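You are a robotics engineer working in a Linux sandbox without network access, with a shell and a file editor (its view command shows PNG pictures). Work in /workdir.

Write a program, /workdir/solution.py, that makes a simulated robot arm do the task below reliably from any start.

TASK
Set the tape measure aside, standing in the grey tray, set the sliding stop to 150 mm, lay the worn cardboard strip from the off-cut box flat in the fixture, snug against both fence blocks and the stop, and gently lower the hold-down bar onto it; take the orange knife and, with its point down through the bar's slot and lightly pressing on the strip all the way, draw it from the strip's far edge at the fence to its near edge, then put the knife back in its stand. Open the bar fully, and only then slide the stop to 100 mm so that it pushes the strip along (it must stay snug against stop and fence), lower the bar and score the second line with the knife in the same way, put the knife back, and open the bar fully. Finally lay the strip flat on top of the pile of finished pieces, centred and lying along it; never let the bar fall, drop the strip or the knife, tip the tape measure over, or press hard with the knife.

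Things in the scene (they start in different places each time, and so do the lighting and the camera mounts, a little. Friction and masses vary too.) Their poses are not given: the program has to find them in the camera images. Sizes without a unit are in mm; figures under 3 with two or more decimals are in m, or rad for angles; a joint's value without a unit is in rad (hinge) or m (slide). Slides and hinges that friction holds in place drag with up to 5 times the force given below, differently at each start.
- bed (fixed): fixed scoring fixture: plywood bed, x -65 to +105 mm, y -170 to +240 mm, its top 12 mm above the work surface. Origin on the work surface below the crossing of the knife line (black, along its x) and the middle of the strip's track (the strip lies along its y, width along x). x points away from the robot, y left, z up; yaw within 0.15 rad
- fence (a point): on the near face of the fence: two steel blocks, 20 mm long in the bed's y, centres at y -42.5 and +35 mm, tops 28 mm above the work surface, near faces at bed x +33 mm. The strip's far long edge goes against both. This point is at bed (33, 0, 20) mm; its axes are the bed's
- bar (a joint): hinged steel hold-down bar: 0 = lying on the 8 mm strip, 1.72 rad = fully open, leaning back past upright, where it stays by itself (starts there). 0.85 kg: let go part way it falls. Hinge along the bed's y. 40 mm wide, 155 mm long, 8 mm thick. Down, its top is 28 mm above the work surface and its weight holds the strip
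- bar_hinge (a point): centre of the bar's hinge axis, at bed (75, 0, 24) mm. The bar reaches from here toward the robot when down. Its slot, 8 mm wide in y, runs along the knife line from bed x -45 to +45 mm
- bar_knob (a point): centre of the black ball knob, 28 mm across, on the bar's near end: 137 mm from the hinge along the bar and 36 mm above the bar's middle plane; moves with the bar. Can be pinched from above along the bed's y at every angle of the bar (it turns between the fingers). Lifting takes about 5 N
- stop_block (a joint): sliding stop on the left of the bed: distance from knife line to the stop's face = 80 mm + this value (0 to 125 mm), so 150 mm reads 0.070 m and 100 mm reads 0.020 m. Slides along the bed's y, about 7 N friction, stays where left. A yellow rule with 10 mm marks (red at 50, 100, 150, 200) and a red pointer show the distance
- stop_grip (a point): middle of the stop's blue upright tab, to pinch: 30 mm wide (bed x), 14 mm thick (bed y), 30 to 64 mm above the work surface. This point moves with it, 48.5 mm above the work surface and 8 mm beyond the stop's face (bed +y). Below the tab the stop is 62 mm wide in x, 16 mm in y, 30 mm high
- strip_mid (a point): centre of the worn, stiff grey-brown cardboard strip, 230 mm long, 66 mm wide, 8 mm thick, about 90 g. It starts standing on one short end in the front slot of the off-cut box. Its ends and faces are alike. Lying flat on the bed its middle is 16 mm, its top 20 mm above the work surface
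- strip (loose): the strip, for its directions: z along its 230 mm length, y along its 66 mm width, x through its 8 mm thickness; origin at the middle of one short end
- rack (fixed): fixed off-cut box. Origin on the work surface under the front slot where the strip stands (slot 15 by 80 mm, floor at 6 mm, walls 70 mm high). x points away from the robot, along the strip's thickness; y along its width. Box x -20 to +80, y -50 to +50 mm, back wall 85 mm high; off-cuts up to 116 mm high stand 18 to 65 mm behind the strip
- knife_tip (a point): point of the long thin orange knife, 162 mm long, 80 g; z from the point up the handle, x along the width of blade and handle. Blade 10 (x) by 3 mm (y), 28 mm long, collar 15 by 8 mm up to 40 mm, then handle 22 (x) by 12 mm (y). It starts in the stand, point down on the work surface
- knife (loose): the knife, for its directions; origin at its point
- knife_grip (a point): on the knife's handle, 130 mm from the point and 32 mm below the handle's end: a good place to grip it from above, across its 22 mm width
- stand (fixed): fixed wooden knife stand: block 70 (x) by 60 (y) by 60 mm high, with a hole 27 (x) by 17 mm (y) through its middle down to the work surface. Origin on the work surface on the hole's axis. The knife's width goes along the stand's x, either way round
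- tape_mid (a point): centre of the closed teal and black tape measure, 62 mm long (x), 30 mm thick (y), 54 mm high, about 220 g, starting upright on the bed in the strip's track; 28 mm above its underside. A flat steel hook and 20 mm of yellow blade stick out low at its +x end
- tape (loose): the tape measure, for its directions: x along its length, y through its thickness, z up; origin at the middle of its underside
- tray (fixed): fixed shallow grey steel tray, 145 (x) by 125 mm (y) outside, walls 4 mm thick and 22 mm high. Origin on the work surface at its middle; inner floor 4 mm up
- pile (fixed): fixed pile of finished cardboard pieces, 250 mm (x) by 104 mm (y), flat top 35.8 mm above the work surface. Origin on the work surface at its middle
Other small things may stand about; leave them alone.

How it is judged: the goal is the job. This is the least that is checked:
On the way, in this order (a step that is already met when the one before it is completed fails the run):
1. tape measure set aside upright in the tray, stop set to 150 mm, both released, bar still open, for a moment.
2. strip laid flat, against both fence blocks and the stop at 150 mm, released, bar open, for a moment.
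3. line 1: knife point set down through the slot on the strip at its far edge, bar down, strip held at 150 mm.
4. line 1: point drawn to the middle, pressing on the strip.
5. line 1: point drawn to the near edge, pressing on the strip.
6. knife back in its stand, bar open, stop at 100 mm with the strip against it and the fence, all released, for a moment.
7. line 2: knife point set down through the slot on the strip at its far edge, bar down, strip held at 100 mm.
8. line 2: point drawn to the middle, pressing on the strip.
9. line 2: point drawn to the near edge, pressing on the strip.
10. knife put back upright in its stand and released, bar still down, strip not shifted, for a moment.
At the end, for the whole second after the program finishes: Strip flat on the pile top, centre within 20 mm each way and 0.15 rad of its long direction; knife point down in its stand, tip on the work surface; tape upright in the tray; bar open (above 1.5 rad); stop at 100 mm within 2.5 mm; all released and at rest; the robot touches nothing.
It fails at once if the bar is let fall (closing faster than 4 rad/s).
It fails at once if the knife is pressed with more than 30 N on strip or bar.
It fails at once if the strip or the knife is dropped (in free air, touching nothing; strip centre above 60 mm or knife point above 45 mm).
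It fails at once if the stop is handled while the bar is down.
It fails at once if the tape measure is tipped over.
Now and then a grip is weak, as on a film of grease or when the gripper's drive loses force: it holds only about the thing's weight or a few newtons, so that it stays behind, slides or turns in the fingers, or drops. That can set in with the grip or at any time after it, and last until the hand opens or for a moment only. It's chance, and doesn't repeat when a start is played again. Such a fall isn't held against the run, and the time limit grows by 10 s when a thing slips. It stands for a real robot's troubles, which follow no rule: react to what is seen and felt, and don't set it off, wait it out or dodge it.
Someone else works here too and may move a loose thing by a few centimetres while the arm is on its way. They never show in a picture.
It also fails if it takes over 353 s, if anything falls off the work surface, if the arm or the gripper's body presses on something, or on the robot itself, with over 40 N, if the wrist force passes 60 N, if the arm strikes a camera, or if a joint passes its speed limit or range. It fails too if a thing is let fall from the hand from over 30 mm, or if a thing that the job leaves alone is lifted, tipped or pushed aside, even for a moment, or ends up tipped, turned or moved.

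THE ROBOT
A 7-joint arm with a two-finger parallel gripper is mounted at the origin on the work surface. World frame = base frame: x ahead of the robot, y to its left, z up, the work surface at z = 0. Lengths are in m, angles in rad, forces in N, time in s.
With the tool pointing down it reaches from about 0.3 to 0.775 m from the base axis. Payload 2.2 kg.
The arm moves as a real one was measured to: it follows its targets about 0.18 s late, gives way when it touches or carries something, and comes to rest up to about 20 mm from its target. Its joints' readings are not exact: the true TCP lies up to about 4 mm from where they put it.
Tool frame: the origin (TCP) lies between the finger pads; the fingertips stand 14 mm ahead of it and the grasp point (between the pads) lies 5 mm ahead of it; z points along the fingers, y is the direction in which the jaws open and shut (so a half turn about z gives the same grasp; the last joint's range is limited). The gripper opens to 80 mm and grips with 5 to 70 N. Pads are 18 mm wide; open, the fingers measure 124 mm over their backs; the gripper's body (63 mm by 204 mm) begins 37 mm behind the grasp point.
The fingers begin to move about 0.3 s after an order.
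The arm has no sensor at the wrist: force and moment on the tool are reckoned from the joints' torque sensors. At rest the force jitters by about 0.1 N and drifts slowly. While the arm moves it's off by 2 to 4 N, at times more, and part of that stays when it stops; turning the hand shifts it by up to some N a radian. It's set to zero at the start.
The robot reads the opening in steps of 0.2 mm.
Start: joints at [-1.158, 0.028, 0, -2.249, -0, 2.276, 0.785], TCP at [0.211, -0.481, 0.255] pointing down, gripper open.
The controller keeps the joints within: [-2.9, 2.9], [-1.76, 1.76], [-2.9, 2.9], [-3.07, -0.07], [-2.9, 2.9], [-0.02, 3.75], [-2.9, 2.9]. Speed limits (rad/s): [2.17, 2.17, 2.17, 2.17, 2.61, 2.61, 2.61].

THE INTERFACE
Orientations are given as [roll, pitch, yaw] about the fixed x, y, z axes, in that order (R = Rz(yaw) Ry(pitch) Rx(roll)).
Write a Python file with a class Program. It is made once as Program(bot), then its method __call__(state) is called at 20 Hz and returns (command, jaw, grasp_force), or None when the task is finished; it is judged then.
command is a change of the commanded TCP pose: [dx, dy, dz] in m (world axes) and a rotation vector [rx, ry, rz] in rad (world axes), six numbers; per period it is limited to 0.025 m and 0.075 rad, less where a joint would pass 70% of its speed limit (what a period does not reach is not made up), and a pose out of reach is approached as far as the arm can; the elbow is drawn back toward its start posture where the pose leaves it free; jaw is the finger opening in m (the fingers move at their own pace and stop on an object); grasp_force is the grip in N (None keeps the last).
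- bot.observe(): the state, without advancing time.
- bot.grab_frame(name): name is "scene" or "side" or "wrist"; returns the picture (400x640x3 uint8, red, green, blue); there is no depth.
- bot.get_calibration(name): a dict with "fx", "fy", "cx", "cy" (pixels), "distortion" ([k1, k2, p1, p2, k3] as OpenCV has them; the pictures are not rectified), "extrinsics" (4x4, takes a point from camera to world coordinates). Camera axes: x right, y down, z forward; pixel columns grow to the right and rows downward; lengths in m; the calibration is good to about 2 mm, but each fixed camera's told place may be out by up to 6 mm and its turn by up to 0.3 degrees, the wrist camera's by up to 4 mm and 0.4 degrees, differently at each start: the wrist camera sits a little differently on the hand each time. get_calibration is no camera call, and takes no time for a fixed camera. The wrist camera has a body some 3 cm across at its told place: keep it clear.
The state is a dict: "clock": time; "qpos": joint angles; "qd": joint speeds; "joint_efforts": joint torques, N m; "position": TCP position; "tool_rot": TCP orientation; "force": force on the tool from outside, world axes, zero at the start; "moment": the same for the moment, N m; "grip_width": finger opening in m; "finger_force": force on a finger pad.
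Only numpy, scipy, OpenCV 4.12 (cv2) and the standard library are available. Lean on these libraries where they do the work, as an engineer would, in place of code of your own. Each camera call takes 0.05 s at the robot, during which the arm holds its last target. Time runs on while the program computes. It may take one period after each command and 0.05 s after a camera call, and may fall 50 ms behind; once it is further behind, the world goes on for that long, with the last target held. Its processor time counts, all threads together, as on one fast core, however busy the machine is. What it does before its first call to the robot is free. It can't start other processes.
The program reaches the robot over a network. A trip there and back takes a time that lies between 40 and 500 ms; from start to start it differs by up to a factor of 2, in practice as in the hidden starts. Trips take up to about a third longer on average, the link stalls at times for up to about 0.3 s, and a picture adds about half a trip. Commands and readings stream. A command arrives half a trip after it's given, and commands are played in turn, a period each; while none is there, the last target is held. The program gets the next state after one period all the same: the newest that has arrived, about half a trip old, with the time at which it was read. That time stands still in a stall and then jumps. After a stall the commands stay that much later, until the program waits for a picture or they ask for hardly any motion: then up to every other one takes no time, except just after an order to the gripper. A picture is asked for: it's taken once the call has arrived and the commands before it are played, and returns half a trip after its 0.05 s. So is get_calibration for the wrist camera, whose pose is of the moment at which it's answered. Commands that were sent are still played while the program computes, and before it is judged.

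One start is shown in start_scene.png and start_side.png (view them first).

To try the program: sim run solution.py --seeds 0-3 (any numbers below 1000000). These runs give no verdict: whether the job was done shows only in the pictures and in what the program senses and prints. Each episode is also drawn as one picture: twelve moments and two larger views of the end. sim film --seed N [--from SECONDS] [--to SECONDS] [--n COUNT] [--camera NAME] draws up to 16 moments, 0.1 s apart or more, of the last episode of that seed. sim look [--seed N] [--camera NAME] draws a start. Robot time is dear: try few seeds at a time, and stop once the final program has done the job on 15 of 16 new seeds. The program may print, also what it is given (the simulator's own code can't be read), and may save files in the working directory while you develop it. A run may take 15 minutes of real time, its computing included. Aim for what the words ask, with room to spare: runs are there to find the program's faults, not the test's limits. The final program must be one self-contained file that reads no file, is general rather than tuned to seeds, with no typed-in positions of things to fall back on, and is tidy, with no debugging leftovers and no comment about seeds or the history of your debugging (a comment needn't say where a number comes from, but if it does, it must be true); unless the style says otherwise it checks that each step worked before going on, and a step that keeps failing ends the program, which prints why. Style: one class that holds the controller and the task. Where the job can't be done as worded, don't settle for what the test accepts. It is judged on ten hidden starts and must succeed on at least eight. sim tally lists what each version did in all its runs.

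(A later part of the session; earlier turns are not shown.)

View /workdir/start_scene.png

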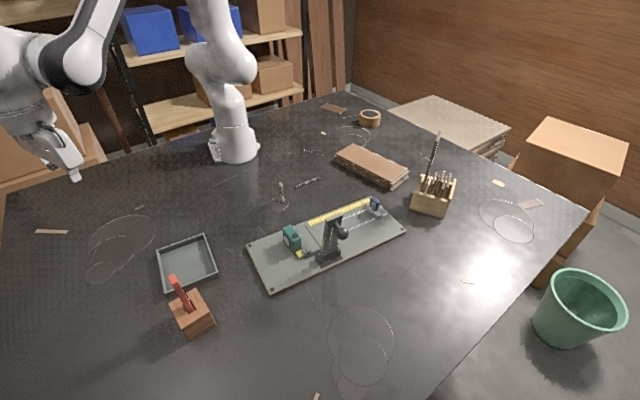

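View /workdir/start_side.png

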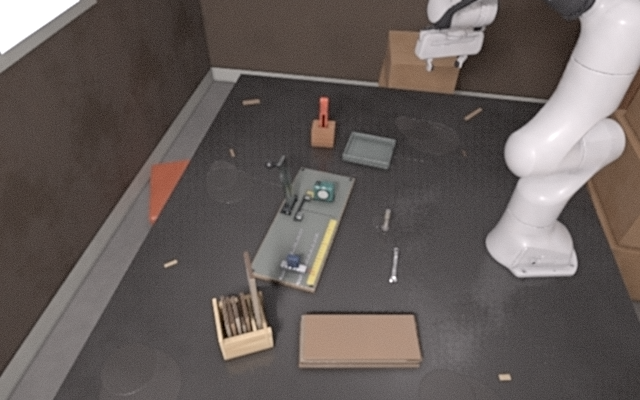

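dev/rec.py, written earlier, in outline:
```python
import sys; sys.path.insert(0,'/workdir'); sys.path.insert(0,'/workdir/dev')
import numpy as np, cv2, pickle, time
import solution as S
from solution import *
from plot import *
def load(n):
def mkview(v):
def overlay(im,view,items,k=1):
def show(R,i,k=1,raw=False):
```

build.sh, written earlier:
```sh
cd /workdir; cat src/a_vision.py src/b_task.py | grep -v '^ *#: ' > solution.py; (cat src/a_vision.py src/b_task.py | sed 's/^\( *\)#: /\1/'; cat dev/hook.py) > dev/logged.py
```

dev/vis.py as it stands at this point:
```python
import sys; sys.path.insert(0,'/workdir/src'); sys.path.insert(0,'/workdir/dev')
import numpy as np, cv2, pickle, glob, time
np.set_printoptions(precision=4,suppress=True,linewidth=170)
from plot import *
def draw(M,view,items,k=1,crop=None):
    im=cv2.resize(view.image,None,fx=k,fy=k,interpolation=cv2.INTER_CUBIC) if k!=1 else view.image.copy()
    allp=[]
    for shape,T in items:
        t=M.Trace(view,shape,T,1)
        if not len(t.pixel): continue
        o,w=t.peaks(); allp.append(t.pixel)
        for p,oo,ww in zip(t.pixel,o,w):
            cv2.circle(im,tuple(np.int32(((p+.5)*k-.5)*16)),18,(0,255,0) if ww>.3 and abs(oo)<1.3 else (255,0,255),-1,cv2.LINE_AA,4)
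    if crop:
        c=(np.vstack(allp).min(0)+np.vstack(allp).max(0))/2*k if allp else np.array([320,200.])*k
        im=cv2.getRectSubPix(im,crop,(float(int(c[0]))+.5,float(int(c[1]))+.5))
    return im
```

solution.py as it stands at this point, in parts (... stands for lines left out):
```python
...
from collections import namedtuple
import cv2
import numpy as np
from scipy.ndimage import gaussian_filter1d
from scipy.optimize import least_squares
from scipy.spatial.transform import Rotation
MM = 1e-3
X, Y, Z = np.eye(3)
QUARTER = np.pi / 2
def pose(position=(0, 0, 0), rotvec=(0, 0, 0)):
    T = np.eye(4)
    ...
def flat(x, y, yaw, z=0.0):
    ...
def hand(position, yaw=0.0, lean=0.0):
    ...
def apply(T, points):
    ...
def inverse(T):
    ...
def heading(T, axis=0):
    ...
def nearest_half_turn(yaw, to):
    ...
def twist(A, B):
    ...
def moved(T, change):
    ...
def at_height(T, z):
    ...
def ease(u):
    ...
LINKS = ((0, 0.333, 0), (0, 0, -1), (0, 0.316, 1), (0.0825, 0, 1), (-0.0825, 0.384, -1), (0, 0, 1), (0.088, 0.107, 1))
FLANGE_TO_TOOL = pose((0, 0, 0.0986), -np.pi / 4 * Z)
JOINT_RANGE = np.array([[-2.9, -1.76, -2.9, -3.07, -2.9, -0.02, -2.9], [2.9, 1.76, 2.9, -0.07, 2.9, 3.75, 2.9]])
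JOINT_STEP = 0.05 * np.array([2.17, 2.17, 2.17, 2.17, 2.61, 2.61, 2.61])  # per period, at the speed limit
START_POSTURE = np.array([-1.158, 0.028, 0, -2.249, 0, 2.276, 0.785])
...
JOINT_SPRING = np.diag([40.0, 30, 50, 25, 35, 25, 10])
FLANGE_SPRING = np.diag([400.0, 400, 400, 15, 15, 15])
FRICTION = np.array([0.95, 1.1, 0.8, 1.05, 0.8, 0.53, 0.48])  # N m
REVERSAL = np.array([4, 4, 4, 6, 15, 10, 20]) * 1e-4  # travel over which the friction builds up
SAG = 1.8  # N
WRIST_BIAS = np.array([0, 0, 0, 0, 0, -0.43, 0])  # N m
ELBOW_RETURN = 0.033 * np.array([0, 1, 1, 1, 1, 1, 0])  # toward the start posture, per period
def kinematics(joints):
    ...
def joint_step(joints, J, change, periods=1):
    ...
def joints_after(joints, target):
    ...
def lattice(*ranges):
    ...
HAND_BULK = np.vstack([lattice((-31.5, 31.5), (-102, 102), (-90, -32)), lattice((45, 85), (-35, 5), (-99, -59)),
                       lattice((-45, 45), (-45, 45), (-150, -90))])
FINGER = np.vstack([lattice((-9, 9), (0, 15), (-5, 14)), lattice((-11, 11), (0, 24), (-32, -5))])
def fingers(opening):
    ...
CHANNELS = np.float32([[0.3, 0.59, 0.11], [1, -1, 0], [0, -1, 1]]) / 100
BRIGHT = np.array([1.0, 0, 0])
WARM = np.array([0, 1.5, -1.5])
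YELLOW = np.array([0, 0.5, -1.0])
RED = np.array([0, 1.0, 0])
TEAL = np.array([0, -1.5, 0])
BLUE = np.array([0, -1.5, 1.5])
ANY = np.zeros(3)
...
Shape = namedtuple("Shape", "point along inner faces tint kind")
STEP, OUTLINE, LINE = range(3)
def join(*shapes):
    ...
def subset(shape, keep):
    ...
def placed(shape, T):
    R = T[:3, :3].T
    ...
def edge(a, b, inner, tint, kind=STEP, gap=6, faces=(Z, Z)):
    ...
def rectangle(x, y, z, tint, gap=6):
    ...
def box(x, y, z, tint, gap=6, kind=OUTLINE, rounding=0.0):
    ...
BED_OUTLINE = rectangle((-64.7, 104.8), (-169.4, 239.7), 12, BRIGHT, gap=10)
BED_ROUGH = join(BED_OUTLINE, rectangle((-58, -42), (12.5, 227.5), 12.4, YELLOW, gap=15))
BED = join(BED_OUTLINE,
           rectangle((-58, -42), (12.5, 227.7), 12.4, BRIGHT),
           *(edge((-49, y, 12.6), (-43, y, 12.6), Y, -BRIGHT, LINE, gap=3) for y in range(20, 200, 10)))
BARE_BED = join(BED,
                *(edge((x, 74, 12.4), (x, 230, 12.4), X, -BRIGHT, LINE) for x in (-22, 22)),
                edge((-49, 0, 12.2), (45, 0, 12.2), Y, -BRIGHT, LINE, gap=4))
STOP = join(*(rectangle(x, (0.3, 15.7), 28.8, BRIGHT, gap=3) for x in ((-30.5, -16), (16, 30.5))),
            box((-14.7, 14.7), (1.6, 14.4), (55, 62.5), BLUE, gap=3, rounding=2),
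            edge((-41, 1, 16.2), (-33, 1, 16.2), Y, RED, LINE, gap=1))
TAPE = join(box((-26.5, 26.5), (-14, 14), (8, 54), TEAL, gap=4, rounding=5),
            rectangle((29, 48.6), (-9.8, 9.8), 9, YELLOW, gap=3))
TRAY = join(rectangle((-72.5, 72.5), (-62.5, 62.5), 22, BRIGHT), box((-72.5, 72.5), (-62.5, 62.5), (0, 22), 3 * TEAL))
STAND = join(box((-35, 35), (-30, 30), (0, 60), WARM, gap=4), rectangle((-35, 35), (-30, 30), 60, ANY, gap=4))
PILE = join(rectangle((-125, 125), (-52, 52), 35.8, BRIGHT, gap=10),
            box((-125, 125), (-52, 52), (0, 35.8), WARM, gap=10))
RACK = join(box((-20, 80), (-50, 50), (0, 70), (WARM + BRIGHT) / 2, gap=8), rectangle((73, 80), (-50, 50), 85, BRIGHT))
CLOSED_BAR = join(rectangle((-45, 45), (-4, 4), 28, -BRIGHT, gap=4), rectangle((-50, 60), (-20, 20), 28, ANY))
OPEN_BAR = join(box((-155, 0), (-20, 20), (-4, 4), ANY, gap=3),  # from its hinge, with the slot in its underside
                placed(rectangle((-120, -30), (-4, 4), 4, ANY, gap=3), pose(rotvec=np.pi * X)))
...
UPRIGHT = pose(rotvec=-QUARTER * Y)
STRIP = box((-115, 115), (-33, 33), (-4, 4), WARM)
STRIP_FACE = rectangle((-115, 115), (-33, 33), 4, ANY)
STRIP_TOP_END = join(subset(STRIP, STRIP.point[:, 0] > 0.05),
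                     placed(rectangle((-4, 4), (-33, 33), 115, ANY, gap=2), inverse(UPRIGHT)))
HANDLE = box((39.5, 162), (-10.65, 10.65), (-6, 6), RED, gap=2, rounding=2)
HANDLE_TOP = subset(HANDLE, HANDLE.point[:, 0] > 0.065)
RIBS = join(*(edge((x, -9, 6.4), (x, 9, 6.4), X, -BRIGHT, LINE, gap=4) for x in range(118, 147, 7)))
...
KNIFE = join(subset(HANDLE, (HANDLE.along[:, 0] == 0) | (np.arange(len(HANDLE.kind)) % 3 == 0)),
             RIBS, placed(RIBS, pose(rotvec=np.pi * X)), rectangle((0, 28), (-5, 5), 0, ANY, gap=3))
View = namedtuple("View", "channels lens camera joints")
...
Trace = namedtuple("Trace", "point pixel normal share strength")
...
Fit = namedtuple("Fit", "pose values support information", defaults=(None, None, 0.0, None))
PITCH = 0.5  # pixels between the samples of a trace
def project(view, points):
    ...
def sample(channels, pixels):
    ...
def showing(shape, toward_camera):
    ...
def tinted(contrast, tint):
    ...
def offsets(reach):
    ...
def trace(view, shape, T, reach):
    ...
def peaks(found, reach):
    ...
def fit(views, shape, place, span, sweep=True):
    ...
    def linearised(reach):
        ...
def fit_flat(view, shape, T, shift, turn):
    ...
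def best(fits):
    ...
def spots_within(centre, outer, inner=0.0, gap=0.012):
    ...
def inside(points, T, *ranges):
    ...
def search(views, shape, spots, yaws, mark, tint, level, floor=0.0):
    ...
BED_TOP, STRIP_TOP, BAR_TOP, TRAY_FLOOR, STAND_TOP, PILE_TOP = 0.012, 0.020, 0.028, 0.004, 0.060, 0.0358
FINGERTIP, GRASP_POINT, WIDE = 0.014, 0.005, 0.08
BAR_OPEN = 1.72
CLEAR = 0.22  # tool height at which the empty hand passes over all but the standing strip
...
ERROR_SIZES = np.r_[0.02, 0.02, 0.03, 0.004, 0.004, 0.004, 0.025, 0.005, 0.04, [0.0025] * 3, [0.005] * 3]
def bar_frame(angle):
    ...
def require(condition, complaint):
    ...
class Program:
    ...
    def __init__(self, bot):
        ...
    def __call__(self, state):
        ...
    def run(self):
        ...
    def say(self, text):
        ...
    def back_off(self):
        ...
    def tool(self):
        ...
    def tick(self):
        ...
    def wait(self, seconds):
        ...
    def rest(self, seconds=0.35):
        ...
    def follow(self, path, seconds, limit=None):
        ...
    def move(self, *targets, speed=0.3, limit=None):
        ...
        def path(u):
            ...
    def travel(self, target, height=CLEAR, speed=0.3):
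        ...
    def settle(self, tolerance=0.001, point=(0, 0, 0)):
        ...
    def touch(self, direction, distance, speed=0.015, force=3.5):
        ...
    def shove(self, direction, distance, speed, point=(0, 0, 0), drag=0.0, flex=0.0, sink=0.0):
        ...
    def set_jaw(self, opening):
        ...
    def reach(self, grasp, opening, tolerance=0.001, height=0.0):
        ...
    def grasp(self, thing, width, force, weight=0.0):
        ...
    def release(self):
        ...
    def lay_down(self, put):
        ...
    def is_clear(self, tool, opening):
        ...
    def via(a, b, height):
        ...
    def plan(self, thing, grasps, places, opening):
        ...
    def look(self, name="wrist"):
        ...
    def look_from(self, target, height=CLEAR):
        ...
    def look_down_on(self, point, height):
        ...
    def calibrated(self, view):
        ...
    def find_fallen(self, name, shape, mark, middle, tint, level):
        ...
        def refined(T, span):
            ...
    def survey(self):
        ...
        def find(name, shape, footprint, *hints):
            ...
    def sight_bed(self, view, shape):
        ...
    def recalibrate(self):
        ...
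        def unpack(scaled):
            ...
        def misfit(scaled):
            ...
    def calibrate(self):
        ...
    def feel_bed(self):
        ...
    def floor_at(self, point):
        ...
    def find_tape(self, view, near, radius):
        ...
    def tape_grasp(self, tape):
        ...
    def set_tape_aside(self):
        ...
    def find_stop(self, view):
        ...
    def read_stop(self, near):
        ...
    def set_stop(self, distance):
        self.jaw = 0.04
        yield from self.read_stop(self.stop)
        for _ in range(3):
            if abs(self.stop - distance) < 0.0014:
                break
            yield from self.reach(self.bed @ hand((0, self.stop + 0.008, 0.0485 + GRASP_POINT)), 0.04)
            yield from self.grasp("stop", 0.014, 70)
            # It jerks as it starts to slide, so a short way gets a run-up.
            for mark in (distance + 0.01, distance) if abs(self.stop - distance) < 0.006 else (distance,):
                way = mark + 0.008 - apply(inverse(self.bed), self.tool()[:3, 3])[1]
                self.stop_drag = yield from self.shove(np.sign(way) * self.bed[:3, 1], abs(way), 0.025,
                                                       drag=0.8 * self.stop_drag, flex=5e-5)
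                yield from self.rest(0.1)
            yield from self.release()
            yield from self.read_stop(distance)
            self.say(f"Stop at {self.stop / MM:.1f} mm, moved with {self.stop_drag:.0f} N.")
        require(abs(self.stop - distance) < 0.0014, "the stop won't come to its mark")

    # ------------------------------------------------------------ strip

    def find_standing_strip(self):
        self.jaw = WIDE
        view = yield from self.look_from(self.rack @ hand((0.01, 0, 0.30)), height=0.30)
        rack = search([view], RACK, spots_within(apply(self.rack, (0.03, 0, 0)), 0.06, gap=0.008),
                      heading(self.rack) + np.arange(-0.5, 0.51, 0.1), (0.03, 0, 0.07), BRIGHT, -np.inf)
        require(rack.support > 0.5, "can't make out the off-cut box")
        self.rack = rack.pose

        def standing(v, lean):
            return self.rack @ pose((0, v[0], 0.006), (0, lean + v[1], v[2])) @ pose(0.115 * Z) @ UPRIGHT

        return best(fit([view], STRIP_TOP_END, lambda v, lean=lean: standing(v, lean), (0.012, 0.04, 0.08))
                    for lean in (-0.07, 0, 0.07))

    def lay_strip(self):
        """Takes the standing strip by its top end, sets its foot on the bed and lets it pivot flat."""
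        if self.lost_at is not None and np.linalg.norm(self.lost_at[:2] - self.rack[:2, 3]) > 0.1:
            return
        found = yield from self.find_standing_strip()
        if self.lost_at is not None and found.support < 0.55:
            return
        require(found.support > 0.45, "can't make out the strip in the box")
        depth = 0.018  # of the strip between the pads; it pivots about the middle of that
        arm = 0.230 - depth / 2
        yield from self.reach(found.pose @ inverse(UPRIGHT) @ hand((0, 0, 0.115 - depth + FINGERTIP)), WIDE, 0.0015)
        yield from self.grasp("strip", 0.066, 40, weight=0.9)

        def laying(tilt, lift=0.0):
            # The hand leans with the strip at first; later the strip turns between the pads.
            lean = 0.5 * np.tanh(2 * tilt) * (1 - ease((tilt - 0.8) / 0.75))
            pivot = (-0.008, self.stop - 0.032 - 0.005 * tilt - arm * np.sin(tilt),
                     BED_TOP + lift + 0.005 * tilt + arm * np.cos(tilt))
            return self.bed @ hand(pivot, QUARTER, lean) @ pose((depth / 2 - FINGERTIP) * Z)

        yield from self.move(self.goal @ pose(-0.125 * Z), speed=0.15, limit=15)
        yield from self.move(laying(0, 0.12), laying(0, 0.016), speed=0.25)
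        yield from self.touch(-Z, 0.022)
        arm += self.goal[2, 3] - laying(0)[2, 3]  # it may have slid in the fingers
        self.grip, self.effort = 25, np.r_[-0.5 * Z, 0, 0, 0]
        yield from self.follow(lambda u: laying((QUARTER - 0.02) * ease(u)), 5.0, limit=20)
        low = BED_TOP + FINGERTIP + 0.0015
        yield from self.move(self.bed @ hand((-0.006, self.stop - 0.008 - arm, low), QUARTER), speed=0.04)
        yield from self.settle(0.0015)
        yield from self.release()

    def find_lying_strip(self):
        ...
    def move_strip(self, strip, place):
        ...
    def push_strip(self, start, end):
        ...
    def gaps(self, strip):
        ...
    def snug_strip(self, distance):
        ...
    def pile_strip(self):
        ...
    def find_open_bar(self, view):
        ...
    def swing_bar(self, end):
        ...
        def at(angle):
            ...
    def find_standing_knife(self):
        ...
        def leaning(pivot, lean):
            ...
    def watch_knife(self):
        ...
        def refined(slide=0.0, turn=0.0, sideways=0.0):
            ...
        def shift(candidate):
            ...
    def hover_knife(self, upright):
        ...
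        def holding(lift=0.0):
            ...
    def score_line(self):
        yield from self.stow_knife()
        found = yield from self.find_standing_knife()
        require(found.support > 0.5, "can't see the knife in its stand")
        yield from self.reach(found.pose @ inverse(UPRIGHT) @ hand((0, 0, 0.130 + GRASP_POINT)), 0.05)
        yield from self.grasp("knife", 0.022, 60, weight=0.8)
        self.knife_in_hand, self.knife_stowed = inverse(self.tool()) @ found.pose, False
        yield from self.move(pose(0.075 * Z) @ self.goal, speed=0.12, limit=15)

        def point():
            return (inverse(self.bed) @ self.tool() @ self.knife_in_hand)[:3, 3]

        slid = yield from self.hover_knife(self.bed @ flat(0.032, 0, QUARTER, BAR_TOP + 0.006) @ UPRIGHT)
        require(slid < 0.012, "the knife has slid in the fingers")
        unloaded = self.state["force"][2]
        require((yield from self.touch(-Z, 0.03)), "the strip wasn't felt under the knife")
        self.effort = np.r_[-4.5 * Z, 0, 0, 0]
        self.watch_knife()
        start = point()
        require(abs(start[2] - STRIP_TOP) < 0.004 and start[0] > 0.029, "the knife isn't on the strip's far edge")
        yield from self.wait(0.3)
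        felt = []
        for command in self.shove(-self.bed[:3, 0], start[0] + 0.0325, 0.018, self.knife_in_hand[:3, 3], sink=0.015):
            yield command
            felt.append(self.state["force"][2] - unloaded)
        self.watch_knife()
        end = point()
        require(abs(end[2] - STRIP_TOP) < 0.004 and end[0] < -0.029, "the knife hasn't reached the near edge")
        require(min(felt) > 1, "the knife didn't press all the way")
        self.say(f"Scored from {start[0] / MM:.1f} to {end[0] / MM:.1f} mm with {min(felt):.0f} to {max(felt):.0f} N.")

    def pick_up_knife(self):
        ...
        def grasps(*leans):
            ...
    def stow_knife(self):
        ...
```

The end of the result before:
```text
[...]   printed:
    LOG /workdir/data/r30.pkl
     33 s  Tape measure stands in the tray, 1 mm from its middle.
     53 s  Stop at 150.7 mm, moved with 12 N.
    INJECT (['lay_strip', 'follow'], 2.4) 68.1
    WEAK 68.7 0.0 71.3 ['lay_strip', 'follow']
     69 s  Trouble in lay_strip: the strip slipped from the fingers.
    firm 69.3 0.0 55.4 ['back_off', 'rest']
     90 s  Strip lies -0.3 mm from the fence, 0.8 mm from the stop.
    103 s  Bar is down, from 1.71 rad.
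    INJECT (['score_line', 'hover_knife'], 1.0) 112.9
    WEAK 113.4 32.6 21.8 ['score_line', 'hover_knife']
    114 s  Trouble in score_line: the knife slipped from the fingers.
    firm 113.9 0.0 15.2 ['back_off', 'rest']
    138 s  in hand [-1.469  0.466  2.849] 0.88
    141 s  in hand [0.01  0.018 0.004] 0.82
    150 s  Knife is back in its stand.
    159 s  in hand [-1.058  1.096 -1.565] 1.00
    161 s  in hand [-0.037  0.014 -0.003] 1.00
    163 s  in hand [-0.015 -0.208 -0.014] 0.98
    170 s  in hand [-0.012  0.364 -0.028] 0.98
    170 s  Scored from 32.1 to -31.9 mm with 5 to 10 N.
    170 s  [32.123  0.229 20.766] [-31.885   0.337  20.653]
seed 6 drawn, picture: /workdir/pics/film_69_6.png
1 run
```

```bash
cd /workdir && sed -n 395,800p solution.py
```

```text

# ---------------------------------------------------------------- the job

BED_TOP, STRIP_TOP, BAR_TOP, TRAY_FLOOR, STAND_TOP, PILE_TOP = 0.012, 0.020, 0.028, 0.004, 0.060, 0.0358
FINGERTIP, GRASP_POINT, WIDE = 0.014, 0.005, 0.08
BAR_OPEN = 1.72
CLEAR = 0.22  # tool height at which the empty hand passes over all but the standing strip
# Expected size of the errors: bed pose (x, y, yaw), readings of joints 2 to 7, camera mount.
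ERROR_SIZES = np.r_[0.02, 0.02, 0.03, 0.004, 0.004, 0.004, 0.025, 0.005, 0.04, [0.0025] * 3, [0.005] * 3]


def bar_frame(angle):
    return pose((0.075, 0, 0.024), angle * Y)


def require(condition, complaint):
    if not condition:
        raise RuntimeError(complaint)


class Program:
    """The job is a generator that yields one command a period. A step that goes wrong raises
    RuntimeError and is tried again, from a fresh look at the scene."""

    def __init__(self, bot):
        self.bot = bot
        self.state = bot.observe()
        self.joints = self.state["qpos"].copy()  # where the joints should be
        self.goal = self.sent = kinematics(self.joints)[0]
        self.friction_side, self.pace = np.zeros(7), 1.0
        self.trim, self.effort = np.zeros(6), np.zeros(6)
        self.jaw, self.opening, self.grip = WIDE, WIDE, 40.0
        self.held = self.held_width = self.lost_at = None

        self.lens = bot.get_calibration("wrist")
        self.told_mount = self.mount = inverse(self.goal) @ self.lens["extrinsics"]
        self.errors, self.joint_error = np.zeros(len(ERROR_SIZES)), np.zeros(7)
        self.sightings, self.touches = [], []

        self.rough_bed = self.bed = self.tray = self.stand = self.pile = self.rack = None
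        self.bar, self.stop, self.stop_drag = None, None, 0.0
        self.socket = None  # the knife's pose when it is put into the stand
        self.knife_in_hand, self.knife_stowed = None, True
        self.job = self.run()

    def __call__(self, state):
        self.state = state
        return next(self.job, None)

    def run(self):
        scoring = [(self.swing_bar, 0.0), (self.score_line,), (self.stow_knife,), (self.swing_bar, BAR_OPEN)]
        steps = [(self.survey,), (self.calibrate,), (self.set_tape_aside,), (self.feel_bed,),
                 (self.set_stop, 0.150), (self.lay_strip,), (self.snug_strip, 0.150), *scoring,
                 (self.set_stop, 0.100), (self.snug_strip, 0.100), *scoring, (self.pile_strip,)]
        for step, *arguments in steps:
            for attempt in range(5):
                try:
                    if attempt:
                        yield from self.back_off()
                    yield from step(*arguments)
                    break
                except RuntimeError as trouble:
                    self.say(f"Trouble in {step.__name__}: {trouble}.")
            else:
                self.say(f"Giving up: {step.__name__} keeps failing.")
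                return
        self.say("Done.")

    def say(self, text):
        print(f"{self.state['clock']:3.0f} s  {text}")

    def back_off(self):
        """Lets go of all but the knife, where it is safe to, and goes up."""
        self.effort = np.zeros(6)
        yield from self.rest()
        self.goal, self.trim = self.tool(), np.zeros(6)
        if self.held in ("tape measure", "strip"):
            yield from self.touch(-Z, 0.3, speed=0.03)
            self.lost_at = self.tool()[:3, 3]
        if self.held != "knife" and self.jaw == 0 and self.state["grip_width"] > 0.003:
            yield from self.release()
        yield from self.move(at_height(self.goal, max(self.goal[2, 3], 0.26)), speed=0.15)

    # ------------------------------------------------------------ control

    def tool(self):
        return kinematics(self.state["qpos"] + self.joint_error)[0]

    def tick(self):
        """The command that takes the tool to self.goal, where it exerts the wrench self.effort.

        It leads the goal by as much as the arm's springs need to overcome friction and sag.
        """
        if self.held and self.state["grip_width"] < self.held_width - 0.005:
            thing, self.held, self.lost_at = self.held, None, self.tool()[:3, 3]
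            raise RuntimeError(f"the {thing} slipped from the fingers")
        now, J, stiffness = kinematics(self.joints)
        change = twist(now, moved(self.goal, self.trim))
        step = joint_step(self.joints, J, change)
        self.pace = 1 / max(1, np.abs(step / JOINT_STEP).max() / 0.6)
        self.joints = self.joints + self.pace * step
        self.friction_side = np.clip(self.friction_side + step / REVERSAL, -1, 1)
        torque = FRICTION * self.friction_side + SAG * J[2] + WRIST_BIAS + J.T @ self.effort
        lead = J @ (np.linalg.solve(stiffness, torque) - self.joint_error)
        command = twist(self.sent, moved(moved(now, self.pace * change), lead))
        command /= max(1, np.linalg.norm(command[:3]) / 0.024, np.linalg.norm(command[3:]) / 0.07,
                       np.abs(joint_step(self.joints, J, command) / JOINT_STEP).max() / 0.63)
        self.sent = moved(self.sent, command)
        return command, self.jaw, self.grip

    def wait(self, seconds):
        for _ in range(round(20 * seconds)):
            yield self.tick()

    def rest(self, seconds=0.35):
        """Lets the arm stop, and gets a state that is later than every command sent."""
        yield from self.wait(seconds)
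        self.bot.get_calibration("wrist")
        self.state = self.bot.observe()

    def follow(self, path, seconds, limit=None):
        """Moves the goal along path(0..1); with a limit, only until the force has changed by that much."""
        before, u = self.state["force"], 0.0
        while u < 1 or self.pace < 1:
            u = min(1.0, u + self.pace / (20 * seconds))
            self.goal = path(u)
            yield self.tick()
            if limit and np.linalg.norm(self.state["force"] - before) > limit:
                self.goal = self.tool()
                raise RuntimeError("something is in the way")

    def move(self, *targets, speed=0.3, limit=None):
        """Moves straight to each target in turn, rounding the corners."""
        start, legs, end, overlap = self.goal, [], 0.0, 0.0
        for a, b in zip((start,) + targets, targets):
            change = twist(a, b)
            distance, angle = np.linalg.norm(change[:3]), np.linalg.norm(change[3:])
            seconds = max(1.5 * distance / speed, 3.3 * distance ** 0.5, 1.45 * angle, angle ** 0.5, 0.1)
            begin = end - min(overlap, 0.35 * seconds)
            legs.append((change, begin, seconds))
            end, overlap = begin + seconds, 0.35 * seconds

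        def path(u):
            T = start
            for change, begin, seconds in legs:
                T = moved(T, change * ease((u * end - begin) / seconds))
            return T

        yield from self.follow(path, end, limit)

    def travel(self, target, height=CLEAR, speed=0.3):
        """Goes up to the height, across, and down to the target."""
        corners = [at_height(T, height) for T in (self.goal, target) if T[2, 3] < height - 0.002]
        self.trim = np.zeros(6)
        yield from self.move(*corners, target, speed=speed)

    def settle(self, tolerance=0.001, point=(0, 0, 0)):
        """Trims the command until the given point of the tool rests where the goal has it."""
        may_reverse = np.array([False, True, False, True, True, True, True])
        for _ in range(4):
            yield from self.rest()
            tool = self.tool()
            error = twist(tool, self.goal)
            turn = np.abs(error[3:]).max()
            if max(np.linalg.norm(apply(tool, point) - apply(self.goal, point)), 0.06 * turn) < tolerance:
                return
            if turn > 0.04:  # too much for friction: the controller has cut a command short
                self.sent = moved(self.sent, -error)
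                yield from self.wait(0.2)
                continue
            J = kinematics(self.joints)[1]
            short = np.linalg.pinv(J) @ error
            short[np.abs(short) < REVERSAL] = 0
            # A joint that has gone past its place may only need the friction lead reversed. That and
            # trimming take turns.
            beyond = short * self.friction_side < 0
            past = beyond & may_reverse
            may_reverse ^= beyond
            self.friction_side = np.where(past, np.sign(short), self.friction_side)
            self.trim = self.trim + 0.85 * J @ np.where(past, 0, short)
            yield from self.wait(0.1)
        yield from self.rest()

    def touch(self, direction, distance, speed=0.015, force=3.5):
        """Creeps along until something is felt, and stays there. Tells whether it was."""
        start, pushes, felt = self.goal, [], False
        for travelled in np.arange(0, distance + 0.015, speed / 20):
            self.goal = pose(direction * travelled) @ start
            yield self.tick()
            pushes.append(-self.state["force"] @ direction)
            felt = len(pushes) > 12 and min(pushes[-2:]) > np.median(pushes[8:][-30:]) + force
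            if felt or twist(start, self.tool())[:3] @ direction > distance:
                break
        yield from self.rest(0.15)
        self.goal = pose(direction * (twist(start, self.tool())[:3] @ direction)) @ start
        return felt

    def shove(self, direction, distance, speed, point=(0, 0, 0), drag=0.0, flex=0.0, sink=0.0):
        """Takes a point of the tool a distance along a direction against friction, without passing it.

        drag is a force that is known not to move it yet; flex is how far, per newton, the thing
        pushed lags behind the fingers; sink is how far the goal follows the tool down, so that a
        downward effort is kept up. Returns the force that it took.
        """
        start, steady, origin = self.goal, self.effort, apply(self.tool(), point)
        _, J, stiffness = kinematics(self.joints)
        wrench = np.r_[direction, np.cross(start[:3, :3] @ point, direction)]
        give = wrench @ J @ np.linalg.solve(stiffness, J.T @ wrench)
        advances, clock = [drag * give] * 14, None
        for _ in range(400):
            shift = apply(self.tool(), point) - origin
            done = np.clip(shift @ direction, 0, advances[-1])
            drag = (advances[-1] - done) / give
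            left = distance - shift @ direction + flex * drag
            self.goal = pose(done * direction + np.clip(shift[2], -sink, 0) * Z) @ start
            if left < 0.0005:
                self.effort = steady
                yield from self.wait(0.3)
                return drag
            require(drag < 48, "it doesn't move")
            if self.state["clock"] != clock:
                clock, not_yet_seen = self.state["clock"], advances[-1] - advances[-14]
                advances.append(advances[-1] + np.clip((left - not_yet_seen + 0.0004) / 8, 0, speed / 20))
            self.effort = steady + wrench * (advances[-1] - done) / give
            yield self.tick()
        raise RuntimeError("it doesn't get there")

    def set_jaw(self, opening):
        """Orders the fingers and waits until they have stopped."""
        self.jaw, self.held, widths = opening, None, []
        yield from self.rest(0.4)
        while len(widths) < 40 and (len(widths) < 4 or np.ptp(widths[-4:]) > 0.0003):
            clock = self.state["clock"]
            yield self.tick()
            if self.state["clock"] > clock:
                widths.append(self.state["grip_width"])

    def reach(self, grasp, opening, tolerance=0.001, height=0.0):
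        """Brings the open fingers down around a thing; it gets slower toward the end."""
        self.jaw = self.opening = opening
        above = pose(0.045 * Z) @ grasp
        if height:
            yield from self.travel(above, height)
        else:
            yield from self.move(above)
        yield from self.move(pose(0.008 * Z) @ grasp, speed=0.1, limit=12)
        yield from self.move(grasp, speed=0.03, limit=12)
        yield from self.settle(tolerance)

    def grasp(self, thing, width, force, weight=0.0):
        self.grip = force
        yield from self.set_jaw(0.0)
        require(abs(self.state["grip_width"] - width) < 0.005, f"the fingers didn't close on the {thing}")
        self.held, self.held_width, self.lost_at = thing, self.state["grip_width"], None
        self.effort = np.r_[weight * Z, 0, 0, 0]

    def release(self):
        self.effort = np.zeros(6)
        yield from self.set_jaw(self.opening)

    def lay_down(self, put):
        """Lifts what is held, a little away from fence and stop, carries it to the tool pose put, and lets go."""
        free = pose(self.bed[:3, :3] @ (-0.003, -0.003, 0.03)) @ self.goal
        yield from self.move(free, *self.via(free, put, 0.18), pose(0.014 * Z) @ put, speed=0.25)
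        require((yield from self.touch(-Z, 0.03)), f"nothing was felt under the {self.held}")
        yield from self.release()

    # ------------------------------------------------------------ planning

    def is_clear(self, tool, opening):
        """Whether the hand would keep off the fixed things."""
        bar = self.bed @ bar_frame(self.bar)
        blocks = [(np.eye(4), (-2000, 2000), (-2000, 2000), 0), (self.bed, (-65, 105), (-170, 240), 12),
                  (self.bed, (33, 55), (-53, 46), 28), (self.bed, (65, 100), (-38, 38), 34),
                  (self.bed @ pose(self.stop * Y), (-31, 31), (0, 16), 64),
                  (self.stand, (-35, 35), (-30, 30), 60), (self.rack, (-20, 80), (-50, 50), 116),
                  (self.pile, (-125, 125), (-52, 52), 35.8),
                  *((self.tray, (x - 2, x + 2), (-62, 62), 22) for x in (-70.5, 70.5)),
                  *((self.tray, (-72, 72), (y - 2, y + 2), 22) for y in (-60.5, 60.5))]
        if self.knife_stowed:
            blocks.append((self.stand, (-20, 20), (-20, 20), 162))
        else:  # strip and tape measure are in their places while the knife is out
            blocks += [(self.bed @ pose(self.stop * Y), (-33, 33), (-230, 0), 20),
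                       (self.tray, (-35, 35), (-35, 35), 60)]
        solids = [(T, x, y, (-100, top)) for T, x, y, top in blocks]
        solids += [(bar, (-155, 0), (-23, 23), (-9, 5)), (bar, (-151, -123), (-14, 14), (0, 52))]
        points, margin = apply(tool, np.vstack([HAND_BULK, *fingers(opening)])), np.array([-2, 2])
        return not any(inside(points, T, x + margin, y + margin, z).any() for T, x, y, z in solids)

    @staticmethod
    def via(a, b, height):
        """Corners of a way between two tool poses that turns the last joint the way it can go."""
        corners = [at_height(a, height), at_height(b, height)]
        turns = [(heading(T, 1) + QUARTER - np.arctan2(T[1, 3], T[0, 3]) + 0.75 * np.pi) % (2 * np.pi) for T in (a, b)]
        if abs(turns[0] - turns[1]) > 2.6:
            middle = (corners[0][:3, 3] + corners[1][:3, 3]) / 2
            corners.insert(1, hand(middle, np.arctan2(middle[1], middle[0]) + np.mean(turns) - 0.75 * np.pi))
        return corners

    def plan(self, thing, grasps, places, opening):
        """Tool pose and place for the first grasp, in the thing's frame, that the hand can get to, if any."""
        for grasp in grasps:
            pick = thing @ grasp
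            if not self.is_clear(pick, opening):
                continue
            for place in sorted(places, key=lambda T: np.linalg.norm(twist(thing, T)[3:])):
                put, joints = place @ grasp, self.joints
                if not self.is_clear(put, opening):
                    continue
                for corner in (*self.via(self.goal, pick, CLEAR), pick, *self.via(pick, put, CLEAR), put):
                    joints = joints if joints is None else joints_after(joints, corner)
                if joints is not None:
                    return pick, place
        return None

    # ------------------------------------------------------------ looking

    def look(self, name="wrist"):
        """A picture, less the fingers; the arm must be at rest."""
        channels = cv2.transform(self.bot.grab_frame(name).astype(np.float32), CHANNELS)
        self.state = self.bot.observe()
        if name != "wrist":
            lens = self.bot.get_calibration(name)
            return View(channels, lens, lens["extrinsics"], None)
        view = View(channels, self.lens, self.mount, self.state["qpos"])
        for finger in fingers(self.state["grip_width"]):
            outline = cv2.convexHull(np.int32(project(view, finger * (1.25, 1, 1.08))))
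            cv2.fillConvexPoly(channels, outline, (np.nan,) * 3)
        return self.calibrated(view)

    def look_from(self, target, height=CLEAR):
        yield from self.travel(target, height)
        yield from self.rest()
        return self.look()

    def look_down_on(self, point, height):
        """A picture from above with the point near its middle."""
        azimuth = np.arctan2(point[1], point[0])
        distance = np.clip(np.hypot(*point[:2]) - 0.03, 0.33, 0.66)
        target = flat(0, 0, azimuth) @ hand((distance, 0, height), 0, 0.15)
        yield from self.move(*self.via(self.goal, target, max(height, self.goal[2, 3])), target)
        yield from self.rest()
        return self.look()

    def calibrated(self, view):
        return view._replace(camera=kinematics(view.joints + self.joint_error)[0] @ self.mount)

    def find_fallen(self, name, shape, mark, middle, tint, level):
        """The pose of a long flat thing that lies near where it was lost, perhaps propped on something.

        It has the tint at mark, a point on its top, and looks much the same after a half turn about middle.
        """
        self.jaw = WIDE
        view = yield from self.look_down_on(self.lost_at, 0.42)
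        spots = spots_within(self.lost_at, 0.36, gap=0.008)
        spots = spots[~inside(spots, self.rack, (-20, 80), (-50, 50))]
        rough = search([view], shape, spots, np.arange(-np.pi, np.pi, 0.1), mark, tint, level, floor=0.02)
        require(rough.support > 0.2, f"can't see the {name}")
        about, views = rough.pose @ pose(middle), []
        for aside in (-0.06, 0.06):  # across its width, so that its long edges show their depth
            views.append((yield from self.look_down_on(apply(about, aside * Y), 0.27)))
        ray = (view.camera[:3, 3] - about[:3, 3]) / (view.camera[2, 3] - about[2, 3])

        def refined(T, span):
            return fit(views, shape, lambda v: T @ pose(v[:3], v[3:]) @ inverse(pose(middle)), span)

        found = best(refined(pose(rise * ray) @ about @ pose(rotvec=pitch * Y), (0.008, 0.005, 0.008, 0.1, 0.08, 0.04))
                     for rise in (-0.012, 0.004, 0.02, 0.04) for pitch in np.arange(-0.45, 0.5, 0.15))
        found = best(refined(found.pose @ pose(middle, yaw * Z), (0.003, 0.003, 0.003, 0.15, 0.03, 0.02))
                     for yaw in (0, np.pi))
        require(found.support > 0.5, f"can't make out how the {name} lies")
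        # If it's as good as level on a known floor, that is surer than the pictures.
        centre = apply(found.pose, middle)
        floor = min((0, BED_TOP, STRIP_TOP, PILE_TOP), key=lambda z: abs(z + mark[2] - centre[2]))
        if abs(floor + mark[2] - centre[2]) < 0.003 and abs(found.pose[2, 0]) < 0.025 and abs(found.pose[2, 1]) < 0.1:
            return flat(*centre[:2], heading(found.pose), floor + mark[2]) @ inverse(pose(middle))
        return found.pose

    def survey(self):
        """Finds the fixed things roughly, in the fixed cameras."""
        yield self.tick()
        views = [self.look("side"), self.look("scene")]
        spots, half_turn = spots_within((0, 0), 0.78, 0.3), np.arange(-QUARTER, QUARTER, 0.13)
        spots = spots[spots[:, 0] > 0.1]

        def find(name, shape, footprint, *hints):
            nonlocal spots
            found = search(views, shape, spots, *hints)
            require(found.support > 0.25, f"can't see the {name}")
            spots = spots[~inside(spots, found.pose, *footprint)]
            return found.pose

        self.bed = self.rough_bed = find("bed", BED_ROUGH, ((-110, 150), (-210, 280)),
                                         np.arange(-0.2, 0.21, 0.04), (-0.05, 0.12, BED_TOP), YELLOW, 0.3)
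        self.tray = find("tray", TRAY, ((-70, 70), (-60, 60)), half_turn, (0, 0, TRAY_FLOOR), TEAL + 0.3 * BRIGHT, 0.08)
        self.stand = find("knife stand", join(STAND, placed(HANDLE_TOP, flat(0, 0, QUARTER) @ UPRIGHT)),
                          ((-200, 200), (-200, 200)), half_turn[::2], (0, 0, 0.04), RED, 0.3)
        self.pile = find("pile", PILE, ((-130, 130), (-60, 60)), half_turn, (0, 0, PILE_TOP), WARM, 0.35)
        self.rack = find("off-cut box", RACK, ((0, 0), (0, 0)), half_turn, (0.07, 0, 0.075), WARM, 0.3)

    def sight_bed(self, view, shape):
        """Adds a view of the bed to the calibration. Returns the view, placed by the bed itself."""
        shift, turn = (0.003, 0.006) if len(self.sightings) > 3 else (0.025 / (1 + len(self.sightings)), 0.08)
        rough = fit_flat(view, shape, self.bed, shift, turn).pose
        for _ in range(2):
            found = fit([view], shape, lambda v: rough @ pose(v[:3], v[3:]), [0.004] * 3 + [0.02] * 3, sweep=False)
```

```bash
cd /workdir && python3 - <<'E'
p='src/b_task.py'; s=open(p).read()
s=s.replace("def shove(self, direction, distance, speed, point=(0, 0, 0), drag=0.0, flex=0.0, sink=0.0):","def shove(self, direction, distance, speed, limit, point=(0, 0, 0), drag=0.0, flex=0.0, sink=0.0):")
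s=s.replace('''        drag is a force that is known not to move it yet; flex is how far, per newton, the thing
        pushed lags behind the fingers; sink is how far the goal follows the tool down, so that a
        downward effort is kept up. Returns the force that it took.''','''        limit is the most force to use; drag is a force that is known not to move it yet; flex is how
        far, per newton, the thing pushed lags behind the fingers; sink is how far the goal follows
        the tool down, so that a downward effort is kept up. Returns the force that it took.''')
s=s.replace("require(drag < 48,","require(drag < limit,")
s=s.replace("abs(way), 0.025,\n","abs(way), 0.025, 48,\n")
s=s.replace('''        felt = []
        for command in self.shove(-self.bed[:3, 0], start[0] + 0.0325, 0.018, self.knife_in_hand[:3, 3], sink=0.015):''','''        felt, length = [], start[0] + 0.0325
        for command in self.shove(-self.bed[:3, 0], length, 0.018, 18, self.knife_in_hand[:3, 3], sink=0.015):''')
open(p,'w').write(s)
E
sh dev/build.sh; awk 'length>120{print FILENAME": "FNR": "length}' solution.py; python3 - <<'E'
import sys; sys.path.insert(0,'/workdir/dev')
from rec import *
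for n in (13,14,15,17,18,24,25,26,27,28,29):
    R=load(n); V=R['view']; i=[v[0] for v in V if 'find_standing_strip' in v[8]][0]
    print(n,round(max(f[5] for f in R['fit'] if f[0]==i and len(f[2][0])==len(STRIP_TOP_END.kind)),2),'stroke effort',round(max([np.hypot(*x[3][:2]) for x in R['tick'] if x[7][:1]==['score_line']]+[0]),1),end=' | ')
E
mk(){ (cat dev/logged.py; echo "INJECT=$2; STOP_AT='$3'"; cat dev/inject.py) > dev/$1.py; }
mk injB "[(['lay_strip','move'],0.1),(['lay_strip','move'],1.1),'end']" swing_bar; sim run dev/injB.py --seeds 9,10
```

```text
13 0.84 stroke effort 4.6 | 14 0.85 stroke effort 4.6 | 15 0.85 stroke effort 0.0 | 17 0.82 stroke effort 6.0 | 18 0.79 stroke effort 4.2 | 24 0.87 stroke effort 5.1 | 25 0.82 stroke effort 5.3 | 26 0.85 stroke effort 4.8 | 27 0.84 stroke effort 5.7 | 28 0.85 stroke effort 4.7 | 29 0.84 stroke effort 6.2 | seed 9: ran (108.01 s, 2.47 s of it while the program computed)
  peaks (forces smoothed over 0.04 s; joint_speed as a share of its limit): {'wrist_N': 13.08, 'joint_speed': 0.6}
  printed:
    LOG /workdir/data/r32.pkl
     32 s  Tape measure stands in the tray, 3 mm from its middle.
     52 s  Stop at 150.6 mm, moved with 12 N.
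    INJECT (['lay_strip', 'move'], 0.1) 59.3
    WEAK 59.8 2.3 66.1 ['lay_strip', 'move']
     60 s  Trouble in lay_strip: the strip slipped from the fingers.
    firm 60.3 0.0 58.3 ['back_off', 'rest']
    INJECT (['lay_strip', 'move'], 1.1) 68.3
    WEAK 68.8 0.0 66.7 ['lay_strip', 'move']
     69 s  Trouble in lay_strip: the strip slipped from the fingers.
    firm 69.3 0.0 57.4 ['back_off', 'rest']
    107 s  Strip lies -0.2 mm from the fence, 0.8 mm from the stop.
seed 10: ran (117.86 s, 2.42 s of it while the program computed)
  peaks (forces smoothed over 0.04 s; joint_speed as a share of its limit): {'wrist_N': 12.47, 'joint_speed': 0.61}
  printed:
    LOG /workdir/data/r31.pkl
    WEAK 24.5 11.3 30.0 ['set_tape_aside', 'travel']
     25 s  Trouble in set_tape_aside: the tape measure slipped from the fingers.
    firm 25.4 0.0 15.9 ['back_off', 'rest']
     43 s  Tape measure stands in the tray, 2 mm from its middle.
     62 s  Stop at 150.8 mm, moved with 12 N.
    INJECT (['lay_strip', 'move'], 0.1) 69.7
    WEAK 70.1 0.0 66.7 ['lay_strip', 'move']
     71 s  Trouble in lay_strip: the strip slipped from the fingers.
    firm 70.7 0.0 58.3 ['back_off', 'rest']
    INJECT (['lay_strip', 'move'], 1.1) 78.5
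    WEAK 79.0 0.0 67.2 ['lay_strip', 'move']
     80 s  Trouble in lay_strip: the strip slipped from the fingers.
    firm 79.6 0.0 56.7 ['back_off', 'rest']
    116 s  Strip lies -0.3 mm from the fence, 1.1 mm from the stop.
seed 9 drawn, picture: /workdir/pics/film_71_9.png
seed 10 drawn, picture: /workdir/pics/film_71_10.png
2 run
```

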